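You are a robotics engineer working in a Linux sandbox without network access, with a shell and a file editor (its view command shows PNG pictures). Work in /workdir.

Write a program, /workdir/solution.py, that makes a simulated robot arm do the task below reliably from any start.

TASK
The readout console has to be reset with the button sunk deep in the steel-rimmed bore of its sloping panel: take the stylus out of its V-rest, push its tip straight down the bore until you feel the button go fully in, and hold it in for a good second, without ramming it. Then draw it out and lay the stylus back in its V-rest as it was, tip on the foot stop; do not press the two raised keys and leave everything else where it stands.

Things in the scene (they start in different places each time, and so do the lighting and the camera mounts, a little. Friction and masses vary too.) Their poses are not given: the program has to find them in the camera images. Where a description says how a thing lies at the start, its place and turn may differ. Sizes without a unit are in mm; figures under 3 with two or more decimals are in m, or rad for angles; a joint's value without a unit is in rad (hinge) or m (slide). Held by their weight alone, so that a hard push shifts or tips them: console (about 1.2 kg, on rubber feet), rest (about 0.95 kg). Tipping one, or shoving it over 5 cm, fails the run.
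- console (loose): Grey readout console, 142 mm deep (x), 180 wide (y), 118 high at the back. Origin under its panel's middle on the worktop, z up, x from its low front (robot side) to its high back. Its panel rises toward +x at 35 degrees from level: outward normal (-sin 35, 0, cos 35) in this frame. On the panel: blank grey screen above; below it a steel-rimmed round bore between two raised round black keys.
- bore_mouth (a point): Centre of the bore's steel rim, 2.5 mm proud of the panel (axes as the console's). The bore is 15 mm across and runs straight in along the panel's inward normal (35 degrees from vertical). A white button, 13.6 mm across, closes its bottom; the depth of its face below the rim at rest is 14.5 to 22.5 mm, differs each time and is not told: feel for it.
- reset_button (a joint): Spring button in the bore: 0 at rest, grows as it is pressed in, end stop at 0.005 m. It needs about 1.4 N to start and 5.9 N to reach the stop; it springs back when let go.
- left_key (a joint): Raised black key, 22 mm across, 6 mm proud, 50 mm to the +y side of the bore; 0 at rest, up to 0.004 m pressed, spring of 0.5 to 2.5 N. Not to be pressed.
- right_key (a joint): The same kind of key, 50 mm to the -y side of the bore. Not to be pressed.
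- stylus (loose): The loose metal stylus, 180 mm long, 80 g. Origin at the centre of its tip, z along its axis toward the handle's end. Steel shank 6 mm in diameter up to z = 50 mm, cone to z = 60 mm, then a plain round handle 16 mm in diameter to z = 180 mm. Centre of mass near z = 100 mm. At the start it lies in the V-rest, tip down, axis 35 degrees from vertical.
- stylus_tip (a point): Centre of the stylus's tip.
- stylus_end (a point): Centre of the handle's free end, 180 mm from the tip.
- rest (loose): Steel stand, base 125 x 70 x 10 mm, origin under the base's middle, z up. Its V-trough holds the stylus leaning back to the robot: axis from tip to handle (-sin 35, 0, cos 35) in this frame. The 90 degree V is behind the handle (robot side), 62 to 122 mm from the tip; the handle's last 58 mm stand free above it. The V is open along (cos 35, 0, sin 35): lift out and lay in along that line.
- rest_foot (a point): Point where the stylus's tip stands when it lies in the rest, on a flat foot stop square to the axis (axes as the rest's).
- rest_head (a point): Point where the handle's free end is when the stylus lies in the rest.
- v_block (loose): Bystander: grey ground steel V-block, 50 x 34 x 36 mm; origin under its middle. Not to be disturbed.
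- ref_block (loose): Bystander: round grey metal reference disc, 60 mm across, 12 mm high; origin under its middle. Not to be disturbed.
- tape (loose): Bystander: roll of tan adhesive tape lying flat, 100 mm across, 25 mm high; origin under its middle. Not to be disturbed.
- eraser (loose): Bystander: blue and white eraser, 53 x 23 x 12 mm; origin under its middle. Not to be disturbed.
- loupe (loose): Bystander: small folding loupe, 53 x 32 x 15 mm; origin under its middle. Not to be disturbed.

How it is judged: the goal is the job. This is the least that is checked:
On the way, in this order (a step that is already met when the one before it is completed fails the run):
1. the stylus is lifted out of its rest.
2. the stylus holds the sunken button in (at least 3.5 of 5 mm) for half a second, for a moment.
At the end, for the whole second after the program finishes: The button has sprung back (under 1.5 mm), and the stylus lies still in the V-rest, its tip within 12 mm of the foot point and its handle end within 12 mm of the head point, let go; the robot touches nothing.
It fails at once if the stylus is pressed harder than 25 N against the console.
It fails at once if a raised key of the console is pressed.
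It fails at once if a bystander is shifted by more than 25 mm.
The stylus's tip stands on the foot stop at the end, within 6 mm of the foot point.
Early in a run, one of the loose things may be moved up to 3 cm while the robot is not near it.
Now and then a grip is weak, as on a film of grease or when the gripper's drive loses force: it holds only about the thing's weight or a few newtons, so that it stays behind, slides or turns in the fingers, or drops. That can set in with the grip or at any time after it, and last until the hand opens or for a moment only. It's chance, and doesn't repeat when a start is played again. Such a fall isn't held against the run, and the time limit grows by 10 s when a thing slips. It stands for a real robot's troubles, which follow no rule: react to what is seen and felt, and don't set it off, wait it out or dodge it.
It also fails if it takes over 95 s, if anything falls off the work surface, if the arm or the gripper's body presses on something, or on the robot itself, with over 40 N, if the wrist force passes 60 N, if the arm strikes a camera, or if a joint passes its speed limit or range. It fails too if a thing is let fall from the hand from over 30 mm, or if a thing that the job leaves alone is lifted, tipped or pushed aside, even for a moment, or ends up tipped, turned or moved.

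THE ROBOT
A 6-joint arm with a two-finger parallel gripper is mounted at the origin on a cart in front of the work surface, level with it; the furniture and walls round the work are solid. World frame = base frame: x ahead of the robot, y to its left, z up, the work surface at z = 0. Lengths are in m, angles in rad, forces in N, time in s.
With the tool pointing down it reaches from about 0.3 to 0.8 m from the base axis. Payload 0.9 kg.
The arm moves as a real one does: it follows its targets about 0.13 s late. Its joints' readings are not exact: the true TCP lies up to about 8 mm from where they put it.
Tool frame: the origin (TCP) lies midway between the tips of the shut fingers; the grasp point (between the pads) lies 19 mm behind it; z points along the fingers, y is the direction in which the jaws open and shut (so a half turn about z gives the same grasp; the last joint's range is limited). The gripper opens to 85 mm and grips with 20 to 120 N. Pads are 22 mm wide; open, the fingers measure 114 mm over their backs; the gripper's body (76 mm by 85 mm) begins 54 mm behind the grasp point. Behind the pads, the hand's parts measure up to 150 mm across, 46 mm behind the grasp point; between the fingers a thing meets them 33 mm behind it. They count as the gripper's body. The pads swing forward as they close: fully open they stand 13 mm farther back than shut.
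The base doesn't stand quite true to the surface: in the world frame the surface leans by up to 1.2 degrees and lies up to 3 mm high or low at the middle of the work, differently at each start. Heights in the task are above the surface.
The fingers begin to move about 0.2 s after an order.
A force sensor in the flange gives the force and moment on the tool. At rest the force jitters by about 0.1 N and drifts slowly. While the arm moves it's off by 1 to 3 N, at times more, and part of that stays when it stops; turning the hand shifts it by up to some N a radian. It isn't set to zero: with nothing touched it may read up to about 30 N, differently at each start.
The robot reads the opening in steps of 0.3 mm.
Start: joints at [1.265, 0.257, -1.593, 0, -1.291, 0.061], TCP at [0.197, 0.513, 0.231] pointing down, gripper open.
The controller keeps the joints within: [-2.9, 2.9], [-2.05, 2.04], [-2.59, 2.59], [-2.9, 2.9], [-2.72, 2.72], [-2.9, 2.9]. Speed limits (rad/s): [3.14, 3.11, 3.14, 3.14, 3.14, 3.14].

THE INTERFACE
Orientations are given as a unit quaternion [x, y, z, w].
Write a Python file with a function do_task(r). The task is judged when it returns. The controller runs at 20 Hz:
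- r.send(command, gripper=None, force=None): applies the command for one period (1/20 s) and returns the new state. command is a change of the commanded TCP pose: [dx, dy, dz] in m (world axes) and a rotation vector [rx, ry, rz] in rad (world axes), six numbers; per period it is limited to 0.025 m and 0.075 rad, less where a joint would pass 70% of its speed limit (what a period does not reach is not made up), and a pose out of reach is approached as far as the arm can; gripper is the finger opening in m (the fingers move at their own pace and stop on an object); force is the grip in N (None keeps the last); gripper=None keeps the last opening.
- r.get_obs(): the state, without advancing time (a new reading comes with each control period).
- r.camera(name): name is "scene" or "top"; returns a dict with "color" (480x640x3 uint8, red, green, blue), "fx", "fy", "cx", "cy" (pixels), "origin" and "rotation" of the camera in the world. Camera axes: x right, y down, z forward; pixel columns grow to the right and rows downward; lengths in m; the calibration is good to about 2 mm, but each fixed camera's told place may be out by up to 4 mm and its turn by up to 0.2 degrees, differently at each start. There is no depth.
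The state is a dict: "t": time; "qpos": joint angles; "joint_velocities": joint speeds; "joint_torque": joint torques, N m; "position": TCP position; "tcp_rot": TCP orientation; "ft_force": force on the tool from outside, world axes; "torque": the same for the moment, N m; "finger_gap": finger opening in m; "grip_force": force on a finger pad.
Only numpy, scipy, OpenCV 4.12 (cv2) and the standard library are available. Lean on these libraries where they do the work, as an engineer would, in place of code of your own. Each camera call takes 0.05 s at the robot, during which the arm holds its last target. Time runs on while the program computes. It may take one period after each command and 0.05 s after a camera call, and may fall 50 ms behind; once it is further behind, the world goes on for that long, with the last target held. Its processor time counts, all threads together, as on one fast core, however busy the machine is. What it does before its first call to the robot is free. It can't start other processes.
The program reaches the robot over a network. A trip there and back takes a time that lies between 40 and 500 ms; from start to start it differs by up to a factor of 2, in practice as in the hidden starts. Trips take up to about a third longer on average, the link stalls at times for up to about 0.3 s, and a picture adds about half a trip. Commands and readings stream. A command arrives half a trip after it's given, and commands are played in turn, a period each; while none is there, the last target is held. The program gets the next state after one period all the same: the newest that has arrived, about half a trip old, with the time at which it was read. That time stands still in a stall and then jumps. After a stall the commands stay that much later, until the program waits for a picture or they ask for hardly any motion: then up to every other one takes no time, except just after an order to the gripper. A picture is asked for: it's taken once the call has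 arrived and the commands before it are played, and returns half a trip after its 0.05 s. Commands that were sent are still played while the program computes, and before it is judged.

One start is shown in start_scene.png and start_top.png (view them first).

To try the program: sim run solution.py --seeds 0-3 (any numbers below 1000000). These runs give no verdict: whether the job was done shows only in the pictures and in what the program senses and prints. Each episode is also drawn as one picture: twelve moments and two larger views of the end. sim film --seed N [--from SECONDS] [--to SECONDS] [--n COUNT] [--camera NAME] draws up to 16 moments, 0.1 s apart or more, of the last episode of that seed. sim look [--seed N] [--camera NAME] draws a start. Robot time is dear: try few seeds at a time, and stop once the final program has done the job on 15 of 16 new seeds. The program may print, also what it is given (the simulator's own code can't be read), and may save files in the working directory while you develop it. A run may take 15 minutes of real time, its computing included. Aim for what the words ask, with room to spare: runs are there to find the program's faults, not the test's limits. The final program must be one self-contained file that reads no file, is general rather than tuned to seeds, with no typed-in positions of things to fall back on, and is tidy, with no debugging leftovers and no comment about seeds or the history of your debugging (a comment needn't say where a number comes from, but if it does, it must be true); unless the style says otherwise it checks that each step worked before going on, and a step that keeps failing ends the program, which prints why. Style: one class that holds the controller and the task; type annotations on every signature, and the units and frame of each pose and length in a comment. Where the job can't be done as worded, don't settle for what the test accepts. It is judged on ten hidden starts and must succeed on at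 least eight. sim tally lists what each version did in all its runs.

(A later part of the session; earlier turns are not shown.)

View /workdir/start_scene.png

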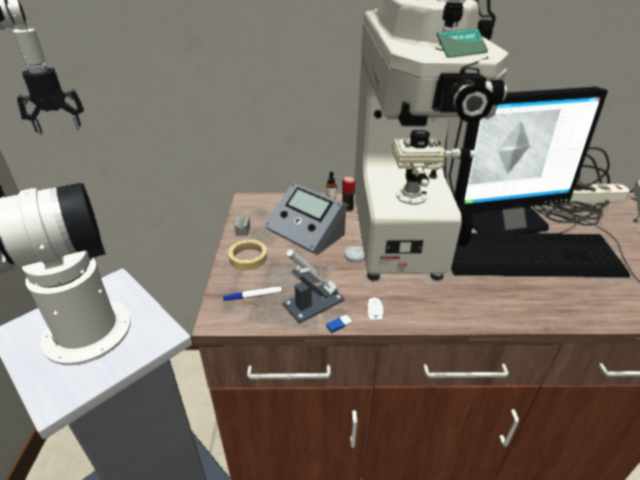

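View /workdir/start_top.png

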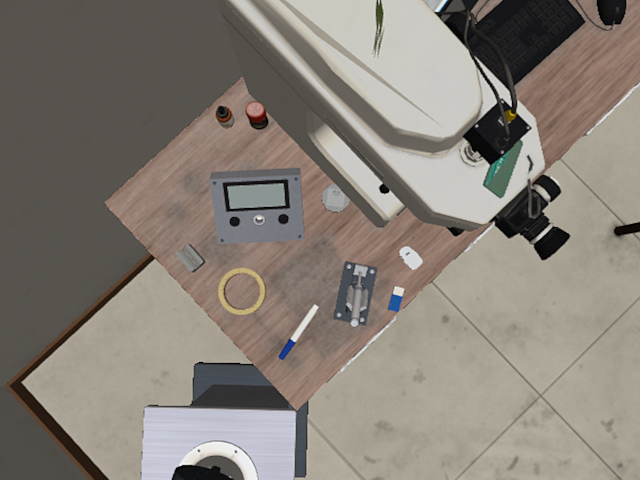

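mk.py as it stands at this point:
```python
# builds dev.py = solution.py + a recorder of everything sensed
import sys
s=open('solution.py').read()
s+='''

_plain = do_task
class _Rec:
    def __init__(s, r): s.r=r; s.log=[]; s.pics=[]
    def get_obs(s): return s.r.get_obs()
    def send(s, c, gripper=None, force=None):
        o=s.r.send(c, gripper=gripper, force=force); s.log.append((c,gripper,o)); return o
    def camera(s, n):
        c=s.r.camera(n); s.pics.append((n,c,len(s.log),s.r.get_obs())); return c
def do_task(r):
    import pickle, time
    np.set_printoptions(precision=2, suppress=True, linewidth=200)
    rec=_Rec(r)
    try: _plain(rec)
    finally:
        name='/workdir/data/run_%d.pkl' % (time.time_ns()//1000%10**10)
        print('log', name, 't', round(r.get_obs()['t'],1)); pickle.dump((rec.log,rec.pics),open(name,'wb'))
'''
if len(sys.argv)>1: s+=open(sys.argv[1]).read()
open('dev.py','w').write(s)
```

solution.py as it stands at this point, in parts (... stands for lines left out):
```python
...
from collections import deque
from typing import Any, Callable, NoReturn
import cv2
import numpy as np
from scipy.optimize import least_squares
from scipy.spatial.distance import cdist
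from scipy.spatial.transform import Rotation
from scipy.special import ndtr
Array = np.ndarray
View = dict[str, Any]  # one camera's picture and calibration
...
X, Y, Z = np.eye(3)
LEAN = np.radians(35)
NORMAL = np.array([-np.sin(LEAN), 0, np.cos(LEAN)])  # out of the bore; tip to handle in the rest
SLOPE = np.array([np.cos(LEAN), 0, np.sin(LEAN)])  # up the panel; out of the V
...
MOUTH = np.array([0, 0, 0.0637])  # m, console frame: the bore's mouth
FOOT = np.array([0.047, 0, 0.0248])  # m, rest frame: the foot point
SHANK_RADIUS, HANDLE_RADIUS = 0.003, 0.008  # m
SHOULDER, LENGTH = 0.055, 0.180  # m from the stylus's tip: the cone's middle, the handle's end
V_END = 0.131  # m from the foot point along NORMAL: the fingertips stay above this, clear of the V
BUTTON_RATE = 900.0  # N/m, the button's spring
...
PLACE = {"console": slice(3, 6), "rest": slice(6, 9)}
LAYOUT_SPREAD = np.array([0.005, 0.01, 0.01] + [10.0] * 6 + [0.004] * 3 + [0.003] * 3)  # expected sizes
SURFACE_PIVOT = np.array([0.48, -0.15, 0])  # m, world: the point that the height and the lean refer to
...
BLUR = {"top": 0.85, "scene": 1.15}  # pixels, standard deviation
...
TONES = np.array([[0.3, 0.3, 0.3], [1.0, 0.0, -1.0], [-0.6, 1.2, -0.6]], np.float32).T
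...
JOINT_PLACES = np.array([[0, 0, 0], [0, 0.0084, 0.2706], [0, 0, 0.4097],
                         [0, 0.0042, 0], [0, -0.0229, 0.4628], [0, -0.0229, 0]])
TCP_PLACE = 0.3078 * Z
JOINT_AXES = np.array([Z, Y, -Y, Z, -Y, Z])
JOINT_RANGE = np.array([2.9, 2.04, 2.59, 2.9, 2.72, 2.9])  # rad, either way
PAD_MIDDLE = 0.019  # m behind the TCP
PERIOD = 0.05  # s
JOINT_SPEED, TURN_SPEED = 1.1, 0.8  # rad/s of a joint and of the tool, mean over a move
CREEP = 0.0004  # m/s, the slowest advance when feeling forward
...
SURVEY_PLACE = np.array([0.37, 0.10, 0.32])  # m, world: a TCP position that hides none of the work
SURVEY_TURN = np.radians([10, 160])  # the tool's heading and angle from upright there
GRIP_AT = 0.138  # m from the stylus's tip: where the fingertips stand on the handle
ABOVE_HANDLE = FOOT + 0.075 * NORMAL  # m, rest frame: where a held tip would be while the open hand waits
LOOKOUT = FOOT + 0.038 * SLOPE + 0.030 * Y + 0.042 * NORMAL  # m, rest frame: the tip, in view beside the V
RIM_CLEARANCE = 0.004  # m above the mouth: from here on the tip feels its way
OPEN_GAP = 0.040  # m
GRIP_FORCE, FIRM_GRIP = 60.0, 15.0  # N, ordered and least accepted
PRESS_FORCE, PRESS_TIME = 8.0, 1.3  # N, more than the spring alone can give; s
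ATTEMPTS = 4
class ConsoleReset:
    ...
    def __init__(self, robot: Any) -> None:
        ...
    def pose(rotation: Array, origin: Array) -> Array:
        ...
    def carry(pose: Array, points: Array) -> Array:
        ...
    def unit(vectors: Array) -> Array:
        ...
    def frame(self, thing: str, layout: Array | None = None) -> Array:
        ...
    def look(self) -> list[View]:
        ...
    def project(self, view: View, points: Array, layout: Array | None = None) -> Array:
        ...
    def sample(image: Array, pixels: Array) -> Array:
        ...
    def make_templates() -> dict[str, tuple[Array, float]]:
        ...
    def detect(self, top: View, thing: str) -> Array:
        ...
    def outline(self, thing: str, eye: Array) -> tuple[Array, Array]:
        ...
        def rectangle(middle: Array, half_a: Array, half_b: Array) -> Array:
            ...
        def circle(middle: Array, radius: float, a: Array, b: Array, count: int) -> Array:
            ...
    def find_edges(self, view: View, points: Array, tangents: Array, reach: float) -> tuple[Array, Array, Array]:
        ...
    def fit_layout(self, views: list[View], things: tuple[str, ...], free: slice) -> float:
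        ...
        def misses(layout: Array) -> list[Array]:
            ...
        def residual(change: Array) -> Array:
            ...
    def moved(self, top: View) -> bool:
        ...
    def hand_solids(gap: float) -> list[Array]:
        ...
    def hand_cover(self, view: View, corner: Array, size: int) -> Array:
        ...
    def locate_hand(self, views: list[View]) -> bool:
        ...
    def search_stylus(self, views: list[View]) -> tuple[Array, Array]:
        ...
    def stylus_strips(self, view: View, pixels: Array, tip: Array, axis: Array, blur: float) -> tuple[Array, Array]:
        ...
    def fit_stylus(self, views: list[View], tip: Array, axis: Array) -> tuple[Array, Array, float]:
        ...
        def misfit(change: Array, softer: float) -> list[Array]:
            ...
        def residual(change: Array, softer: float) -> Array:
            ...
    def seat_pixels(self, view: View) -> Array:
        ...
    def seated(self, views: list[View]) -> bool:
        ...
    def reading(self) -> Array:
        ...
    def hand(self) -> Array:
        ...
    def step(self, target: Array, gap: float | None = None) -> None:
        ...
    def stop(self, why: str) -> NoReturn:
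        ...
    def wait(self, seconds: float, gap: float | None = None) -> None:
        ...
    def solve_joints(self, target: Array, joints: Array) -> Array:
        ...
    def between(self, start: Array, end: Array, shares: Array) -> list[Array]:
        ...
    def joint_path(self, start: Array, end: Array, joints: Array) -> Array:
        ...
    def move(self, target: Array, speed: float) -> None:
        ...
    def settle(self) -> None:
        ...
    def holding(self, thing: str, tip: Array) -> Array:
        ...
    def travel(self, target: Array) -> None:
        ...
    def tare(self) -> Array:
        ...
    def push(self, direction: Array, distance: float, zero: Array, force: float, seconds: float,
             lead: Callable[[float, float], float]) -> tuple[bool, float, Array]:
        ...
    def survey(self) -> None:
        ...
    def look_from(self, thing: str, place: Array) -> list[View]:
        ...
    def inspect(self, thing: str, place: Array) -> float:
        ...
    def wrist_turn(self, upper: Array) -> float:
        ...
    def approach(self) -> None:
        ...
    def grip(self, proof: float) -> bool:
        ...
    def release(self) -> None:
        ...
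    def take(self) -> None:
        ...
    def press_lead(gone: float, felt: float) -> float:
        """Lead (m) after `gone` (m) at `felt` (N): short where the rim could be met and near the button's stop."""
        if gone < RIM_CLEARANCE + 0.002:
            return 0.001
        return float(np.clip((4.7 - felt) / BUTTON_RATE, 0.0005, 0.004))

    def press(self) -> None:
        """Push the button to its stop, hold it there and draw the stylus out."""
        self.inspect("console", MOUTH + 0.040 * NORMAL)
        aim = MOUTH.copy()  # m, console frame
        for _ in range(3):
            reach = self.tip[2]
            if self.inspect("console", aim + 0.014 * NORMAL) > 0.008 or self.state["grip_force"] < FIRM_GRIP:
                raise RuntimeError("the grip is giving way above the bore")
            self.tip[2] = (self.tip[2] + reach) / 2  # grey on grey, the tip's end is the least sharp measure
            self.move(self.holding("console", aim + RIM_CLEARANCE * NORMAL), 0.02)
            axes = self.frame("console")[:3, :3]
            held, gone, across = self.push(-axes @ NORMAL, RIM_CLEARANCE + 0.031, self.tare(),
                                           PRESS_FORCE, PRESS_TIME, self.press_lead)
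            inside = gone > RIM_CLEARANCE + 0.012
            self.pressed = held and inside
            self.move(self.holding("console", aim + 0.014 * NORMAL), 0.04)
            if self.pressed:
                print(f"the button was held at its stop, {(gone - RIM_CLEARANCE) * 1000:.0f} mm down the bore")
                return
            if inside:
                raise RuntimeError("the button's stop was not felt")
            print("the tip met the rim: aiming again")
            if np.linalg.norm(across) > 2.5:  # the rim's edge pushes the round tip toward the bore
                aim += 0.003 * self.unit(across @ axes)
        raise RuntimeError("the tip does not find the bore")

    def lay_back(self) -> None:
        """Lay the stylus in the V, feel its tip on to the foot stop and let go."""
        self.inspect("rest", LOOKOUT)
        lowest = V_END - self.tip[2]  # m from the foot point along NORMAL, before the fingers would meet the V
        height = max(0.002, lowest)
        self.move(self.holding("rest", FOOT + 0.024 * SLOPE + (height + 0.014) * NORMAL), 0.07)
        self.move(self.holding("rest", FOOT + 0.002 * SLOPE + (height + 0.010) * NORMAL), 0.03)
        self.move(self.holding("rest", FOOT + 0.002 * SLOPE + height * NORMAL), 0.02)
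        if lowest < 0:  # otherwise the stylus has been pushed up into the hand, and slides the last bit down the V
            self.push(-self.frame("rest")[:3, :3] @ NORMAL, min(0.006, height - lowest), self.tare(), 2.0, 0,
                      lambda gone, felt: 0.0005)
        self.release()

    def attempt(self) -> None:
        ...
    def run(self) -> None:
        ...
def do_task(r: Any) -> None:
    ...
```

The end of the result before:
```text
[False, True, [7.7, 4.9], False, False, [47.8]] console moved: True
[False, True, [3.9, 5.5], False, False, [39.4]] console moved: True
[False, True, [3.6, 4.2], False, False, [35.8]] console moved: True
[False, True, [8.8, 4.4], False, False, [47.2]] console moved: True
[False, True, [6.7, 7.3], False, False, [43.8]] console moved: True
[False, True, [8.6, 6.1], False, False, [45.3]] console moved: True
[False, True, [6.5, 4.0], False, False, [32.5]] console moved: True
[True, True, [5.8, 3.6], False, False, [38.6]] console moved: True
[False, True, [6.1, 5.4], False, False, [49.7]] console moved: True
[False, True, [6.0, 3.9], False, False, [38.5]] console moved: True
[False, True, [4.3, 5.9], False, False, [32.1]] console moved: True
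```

```bash
cd /workdir; python3 - <<'E'
s=open('solution.py').read()
s=s.replace('''            self.move(self.holding("console", aim + 0.014 * NORMAL), 0.04)
''','''            self.move(self.holding("console", aim + (0.045 if inside else 0.014) * NORMAL), 0.05)
''')
open('solution.py','w').write(s)
E
cat spy.py > f1.py; cat >> f1.py <<'E'
_ins=ConsoleReset.inspect; _n=[0]
def _i(self,thing,place):
    x=_ins(self,thing,place)
    if thing=='console':
        _n[0]+=1
        if _n[0]==2: self.tip[0]+=0.0095
        if _n[0]==3: self.tip[0]-=0.006; x=0
        if _n[0]==4: x=0
    return x
ConsoleReset.inspect=_i
E
python3 mk.py f1.py; sim run dev.py --seeds 15
cat spy.py > f2.py; cat >> f2.py <<'E'
_pl=ConsoleReset.press_lead; _w={'on':False,'done':False}
def _lead(gone,felt):
    if gone>0.012 and not _w['done']: _w['on']=_w['done']=True
    return _pl(gone,felt)
ConsoleReset.press_lead=staticmethod(_lead)
_send=_Rec.send
def _s(s,c,gripper=None,force=None):
    if _w['on']:
        if gripper: _w['on']=False
        else:
            o=s.r.get_obs(); g=_w.get('g',0.0150)
            if len(s.log)%8==0:
                g+=0.0001*np.clip((o['grip_force']-1.5)/4,-0.3,2); print('g',round(g,5),round(o['grip_force'],1),end=';')
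            _w['g']=gripper=g; force=20
    return _send(s,c,gripper,force)
_Rec.send=_s
E
python3 mk.py f2.py; sim run dev.py --seeds 11
```

```text
seed 15: ran (77.04 s, 0.89 s of it while the program computed)
  peaks (forces smoothed over 0.04 s; joint_speed as a share of its limit): {'wrist_N': 13.66, 'joint_speed': 0.38}
  printed:
         3.2 survey [  -2.   18.   -9.  597.   41. -270.  495. -275. -443.]
    a thing has been moved: surveying again
        11.4 survey [  -2.   17.   -9.  617.   57. -271.  495. -275. -443.]
        14.9 seated True
        14.9 locate_hand (True, array([ 0.51, -1.74,  5.14]))
        19.2 push True gone 0.0 across 0.5 force 5.4
        22.1 inspect rest slip 1.9 tip [  0.3   1.6 139. ] axis [ 0.6 -0.1] grip 58 rest [ 495.3 -274.9]
        26.7 inspect console slip 4.2 tip [  3.7   2.8 137. ] axis [-0.5  0.2] grip 58 rest [ 495.3 -274.9]
        29.0 inspect console slip 1.5 tip [  3.9   2.4 135.5] axis [-0.5 -0.4] grip 58 rest [ 495.3 -274.9]
        34.9 push True gone 4.7 across 1.4 force 14.6
    the tip met the rim: aiming again
        37.6 inspect console slip 9.8 tip [  3.6   2.5 136.2] axis [-0.5 -0. ] grip 58 rest [ 495.3 -274.9]
        45.4 push False gone 12.2 across 2.9 force -0.3
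    the tip met the rim: aiming again
        47.9 inspect console slip 6.2 tip [  3.7   2.3 135.4] axis [-0.8  0.7] grip 58 rest [ 495.3 -274.9]
        59.9 push True gone 27.1 across 1.1 force 13.0
    the button was held at its stop, 23 mm down the bore
        65.9 inspect rest slip 4.0 tip [  0.9   1.7 138.6] axis [ 0.5 -0.2] grip 58 rest [ 495.4 -274.8]
        72.0 push True gone 2.5 across 1.8 force 2.7
        75.5 seated True
    done: the console is reset and the stylus is back in its rest
    log /workdir/data/run_323511961.pkl t 75.5
seed 15 drawn, picture: /workdir/pics/film_35_15.png
1 run
seed 11: ran (88.05 s, 0.87 s of it while the program computed)
  peaks (forces smoothed over 0.04 s; joint_speed as a share of its limit): {'wrist_N': 13.03, 'joint_speed': 0.43}
  printed:
         3.0 survey [  -1.  -10.  -10.  548.  -36. -293.  446. -251. -583.]
    a thing has been moved: surveying again
         9.6 survey [  -1.  -10.  -10.  539.  -11. -294.  446. -251. -583.]
        12.8 seated True
        12.8 locate_hand (True, array([-5.2 , -2.46,  7.3 ]))
        17.0 push True gone 0.2 across 0.5 force 4.5
        19.9 inspect rest slip 1.5 tip [  0.1   1.2 138.9] axis [-0.   0.3] grip 58 rest [ 446.3 -252.2]
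        23.7 inspect console slip 1.7 tip [  1.7   1.8 138.4] axis [ 0.1 -0.6] grip 58 rest [ 446.3 -252.2]
        25.7 inspect console slip 2.4 tip [ -0.    0.9 136.9] axis [ 0.1 -0. ] grip 58 rest [ 446.3 -252.2]
    g 0.0152 58.3;g 0.0154 58.3;g 0.0156 26.3;g 0.0158 19.5;g 0.016 13.6;g 0.01617 8.5;g 0.01625 4.3;g 0.01625 1.7;g 0.01623 0.7;g 0.01621 0.7;g 0.01618 0.3;    36.3 push False gone 32.2 across 0.8 force 1.6
    g 0.01617 1.1;g 0.01616 1.3;g 0.01614 0.7;g 0.01613 0.8;setback at 38 s: the button's stop was not felt
    g 0.01611 0.9;g 0.0161 1.0;g 0.01609 1.0;g 0.01608 1.1;g 0.01607 1.2;g 0.01606 1.2;g 0.01606 1.2;    41.6 inspect rest slip 6.3 tip [  1.9   2.2 131.8] axis [-0.6 -0.1] grip 1 rest [ 446.4 -252.2]
    g 0.01606 1.4;g 0.01605 1.4;g 0.01605 1.5;g 0.01605 1.5;g 0.01605 1.5;g 0.01605 1.5;g 0.01605 1.5;g 0.01605 1.5;g 0.01605 1.5;g 0.01605 1.5;g 0.01605 1.5;g 0.01605 1.5;g 0.01605 1.5;g 0.01605 1.5;g 0.01605 1.5;    47.7 push False gone 2.1 across 0.3 force -0.8
        52.2 push True gone 0.3 across 0.9 force 4.9
        55.0 inspect rest slip 2.7 tip [ -0.9   1.7 139.9] axis [0.7 0.2] grip 58 rest [ 447.4 -252.4]
        58.7 inspect console slip 2.7 tip [  1.2   1.6 138.3] axis [ 0.5 -0.2] grip 58 rest [ 447.4 -252.4]
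        60.7 inspect console slip 2.4 tip [  0.3   2.  136.1] axis [ 0.5 -0.4] grip 58 rest [ 447.4 -252.4]
        71.1 push True gone 28.5 across 1.2 force 13.0
    the button was held at its stop, 25 mm down the bore
        76.2 inspect rest slip 2.2 tip [ -0.    1.8 139.4] axis [0.6 0.1] grip 58 rest [ 447.4 -252.4]
        83.3 push True gone 3.1 across 0.3 force 2.4
        86.5 seated True
    done: the console is reset and the stylus is back in its rest
    log /workdir/data/run_628979679.pkl t 86.5
seed 11 drawn, picture: /workdir/pics/film_36_11.png
1 run
```

```bash
cd /workdir; python3 - <<'E'
s=open('solution.py').read()
s=s.replace("            return 0.001\n","            return 0.0012\n")
s=s.replace("height = max(0.002, lowest)","height = max(0.0012, lowest)")
s=s.replace('''        if lowest < 0:  # otherwise the stylus has been pushed up into the hand, and slides the last bit down the V
''','''        # A stylus pushed up into the hand slides the last bit down the V; before a fresh grip, that finds the foot.
        if lowest < 0 and self.pressed:
''')
open('solution.py','w').write(s)
E
python3 mk.py spy.py; sim run dev.py --seeds 200-207 | grep -v "survey\|drawn\|seated True"
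```

```text
seed 200: ran (53.42 s, 0.63 s of it while the program computed)
  peaks (forces smoothed over 0.04 s; joint_speed as a share of its limit): {'wrist_N': 11.32, 'joint_speed': 0.35}
  printed:
        15.1 locate_hand (True, array([-1.56, -6.26,  7.27]))
        19.3 push True gone 0.0 across 0.4 force 4.6
        22.2 inspect rest slip 3.1 tip [  0.8   3.  138.3] axis [ 0.5 -0.4] grip 58 rest [ 475.2 -213.8]
        26.2 inspect console slip 3.4 tip [  4.1   2.6 138.4] axis [-0.5 -0. ] grip 58 rest [ 475.2 -213.8]
        28.1 inspect console slip 0.3 tip [  3.9   2.6 138.3] axis [-0.3 -0.1] grip 58 rest [ 475.2 -213.8]
        39.5 push True gone 24.7 across 0.5 force 12.7
    the button was held at its stop, 21 mm down the bore
        44.7 inspect rest slip 2.4 tip [  1.5   2.7 138.7] axis [ 0.6 -0.4] grip 58 rest [ 475.2 -213.8]
        48.8 push True gone 1.2 across 0.9 force 3.0
    done: the console is reset and the stylus is back in its rest
    log /workdir/data/run_1018885089.pkl t 52.0
seed 201: ran (47.48 s, 0.57 s of it while the program computed)
  peaks (forces smoothed over 0.04 s; joint_speed as a share of its limit): {'wrist_N': 13.19, 'joint_speed': 0.34}
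  printed:
        14.3 locate_hand (True, array([-1.68, -0.29,  5.35]))
        17.7 push True gone 0.0 across 0.3 force 4.5
        20.5 inspect rest slip 2.4 tip [ -0.7  -2.1 139. ] axis [-0.4  0.2] grip 58 rest [ 449.1 -263.1]
        24.0 inspect console slip 5.5 tip [  0.4  -3.7 133.9] axis [-0.1  0.1] grip 58 rest [ 449.1 -263.1]
        25.8 inspect console slip 5.0 tip [ -0.4  -2.5 138.7] axis [ 0. -0.] grip 58 rest [ 449.1 -263.1]
        34.8 push True gone 23.9 across 1.6 force 13.5
    the button was held at its stop, 20 mm down the bore
        39.5 inspect rest slip 1.4 tip [ -0.5  -2.1 137.6] axis [-0.3  0. ] grip 58 rest [ 449.1 -263. ]
        42.9 push True gone 0.6 across 1.6 force 2.9
    done: the console is reset and the stylus is back in its rest
    log /workdir/data/run_977128361.pkl t 45.9
seed 202: ran (54.23 s, 0.55 s of it while the program computed)
  peaks (forces smoothed over 0.04 s; joint_speed as a share of its limit): {'wrist_N': 14.17, 'joint_speed': 0.48}
  printed:
        13.9 locate_hand (True, array([ 0.28, -5.77,  8.6 ]))
    the grip is weak: opening the hand
        20.0 push True gone 0.0 across 0.9 force 3.2
        22.9 inspect rest slip 4.1 tip [ -0.5  -2.4 141.2] axis [0.1 0.1] grip 58 rest [ 479.9 -224.2]
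        26.8 inspect console slip 3.1 tip [ -1.5  -4.9 139.5] axis [0.1 0.7] grip 58 rest [ 479.9 -224.2]
        28.8 inspect console slip 2.3 tip [ -0.5  -4.4 137.5] axis [0.2 0.5] grip 58 rest [ 479.9 -224.2]
        39.0 push True gone 28.4 across 1.5 force 14.6
    the button was held at its stop, 24 mm down the bore
        44.1 inspect rest slip 1.7 tip [ -0.9  -2.8 138.6] axis [-0.2  0.2] grip 58 rest [ 479.9 -224.2]
        49.3 push True gone 1.3 across 0.7 force 2.5
    done: the console is reset and the stylus is back in its rest
    log /workdir/data/run_1009822304.pkl t 52.7
seed 203: ran (52.26 s, 0.6 s of it while the program computed)
  peaks (forces smoothed over 0.04 s; joint_speed as a share of its limit): {'wrist_N': 12.0, 'joint_speed': 0.34}
  printed:
        14.3 locate_hand (True, array([-2.43,  2.17,  7.26]))
        18.6 push True gone 0.2 across 0.3 force 4.6
        21.3 inspect rest slip 2.0 tip [ -0.3  -1.8 138.9] axis [-0.6  0. ] grip 58 rest [ 465.3 -241.2]
        25.1 inspect console slip 2.2 tip [ -1.8  -2.6 137.5] axis [0.2 0. ] grip 58 rest [ 465.3 -241.2]
        26.9 inspect console slip 1.3 tip [ -1.   -3.1 136.5] axis [0.1 0.3] grip 58 rest [ 465.3 -241.2]
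        37.5 push True gone 29.9 across 1.1 force 12.4
    the button was held at its stop, 26 mm down the bore
        42.4 inspect rest slip 2.3 tip [ -0.9  -1.7 138.9] axis [-0.4  0. ] grip 58 rest [ 465.3 -241.2]
        47.6 push True gone 1.4 across 0.6 force 2.6
    done: the console is reset and the stylus is back in its rest
    log /workdir/data/run_1004021460.pkl t 50.8
seed 204: ran (52.65 s, 0.63 s of it while the program computed)
  peaks (forces smoothed over 0.04 s; joint_speed as a share of its limit): {'wrist_N': 12.37, 'joint_speed': 0.39}
  printed:
        14.2 locate_hand (True, array([ 2.23, -7.22,  3.94]))
        18.1 push True gone 0.0 across 0.9 force 5.4
        21.1 inspect rest slip 2.4 tip [ -0.9   2.  137.2] axis [ 0.3 -0.2] grip 58 rest [ 426.5 -307.2]
        25.1 inspect console slip 4.0 tip [  2.5   3.3 139. ] axis [-0.2 -0.3] grip 58 rest [ 426.5 -307.2]
        27.2 inspect console slip 1.5 tip [  1.5   2.3 139.3] axis [-0.1  0.2] grip 58 rest [ 426.5 -307.2]
        37.3 push True gone 26.0 across 2.0 force 13.0
    the button was held at its stop, 22 mm down the bore
        42.8 inspect rest slip 1.5 tip [  0.1   2.1 138.5] axis [ 0.2 -0.3] grip 58 rest [ 426.5 -307.1]
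        47.9 push True gone 1.5 across 0.7 force 2.1
    done: the console is reset and the stylus is back in its rest
    log /workdir/data/run_1165707072.pkl t 51.1
seed 205: ran (49.95 s, 0.51 s of it while the program computed)
  peaks (forces smoothed over 0.04 s; joint_speed as a share of its limit): {'wrist_N': 11.96, 'joint_speed': 0.45}
  printed:
        12.4 locate_hand (True, array([-0.73, -1.76,  7.97]))
        16.5 push True gone 0.0 across 0.6 force 4.9
        19.3 inspect rest slip 1.6 tip [ -0.4   1.5 137.6] axis [ 0.3 -0.1] grip 58 rest [ 484.6 -238.4]
        23.2 inspect console slip 2.5 tip [  1.7   1.4 139. ] axis [ 0.1 -0.1] grip 58 rest [ 484.6 -238.4]
        25.0 inspect console slip 2.8 tip [ -0.1   1.1 136.9] axis [ 0.3 -0.2] grip 58 rest [ 484.6 -238.4]
        35.5 push True gone 28.5 across 1.8 force 13.0
    the button was held at its stop, 25 mm down the bore
        40.9 inspect rest slip 0.6 tip [  0.    1.7 137.9] axis [ 0.3 -0.3] grip 58 rest [ 484.6 -238.4]
        45.3 push True gone 1.1 across 0.7 force 2.3
    done: the console is reset and the stylus is back in its rest
    log /workdir/data/run_1174403705.pkl t 48.5
seed 206: ran (59.1 s, 0.63 s of it while the program computed)
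  peaks (forces smoothed over 0.04 s; joint_speed as a share of its limit): {'wrist_N': 9.19, 'joint_speed': 0.39}
  printed:
        14.8 locate_hand (True, array([-1.63, -2.36,  3.45]))
        18.8 push True gone 0.0 across 0.1 force 5.0
        21.6 inspect rest slip 1.7 tip [  0.6   1.4 138.8] axis [ 0.2 -0. ] grip 58 rest [ 430.  -311.3]
        25.6 inspect console slip 2.9 tip [  2.6   2.9 140.3] axis [-0.   0.1] grip 58 rest [ 430.  -311.3]
        27.7 inspect console slip 1.7 tip [  1.9   2.8 138.7] axis [-0.1  0.1] grip 58 rest [ 430.  -311.3]
        43.2 push True gone 31.8 across 0.8 force 10.6
    the button was held at its stop, 28 mm down the bore
        48.6 inspect rest slip 1.6 tip [  1.2   1.3 139.5] axis [ 0.2 -0.1] grip 58 rest [ 430.  -311.4]
        54.2 push True gone 2.5 across 0.9 force 2.0
    done: the console is reset and the stylus is back in its rest
    log /workdir/data/run_1201401494.pkl t 57.6
seed 207: ran (52.57 s, 0.71 s of it while the program computed)
  peaks (forces smoothed over 0.04 s; joint_speed as a share of its limit): {'wrist_N': 11.01, 'joint_speed': 0.46}
  printed:
        12.6 locate_hand (True, array([-6.36, -3.21,  6.63]))
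        16.9 push True gone 0.1 across 0.3 force 5.4
        19.8 inspect rest slip 2.3 tip [  0.3   1.8 139.3] axis [ 0.3 -0. ] grip 58 rest [ 506.7 -219.7]
        23.3 inspect console slip 1.4 tip [ -0.9   2.2 139.9] axis [ 0.3 -0.2] grip 58 rest [ 506.7 -219.7]
        25.3 inspect console slip 5.8 tip [ -0.5   2.1 134.1] axis [ 0.4 -0.3] grip 58 rest [ 506.7 -219.7]
        36.2 push True gone 28.0 across 1.6 force 11.8
    the button was held at its stop, 24 mm down the bore
        41.4 inspect rest slip 3.2 tip [  0.5   2.2 140.1] axis [ 0.4 -0. ] grip 58 rest [ 506.6 -219.8]
        47.8 push True gone 3.3 across 0.4 force 3.6
    done: the console is reset and the stylus is back in its rest
    log /workdir/data/run_1189522039.pkl t 51.0
8 run
```

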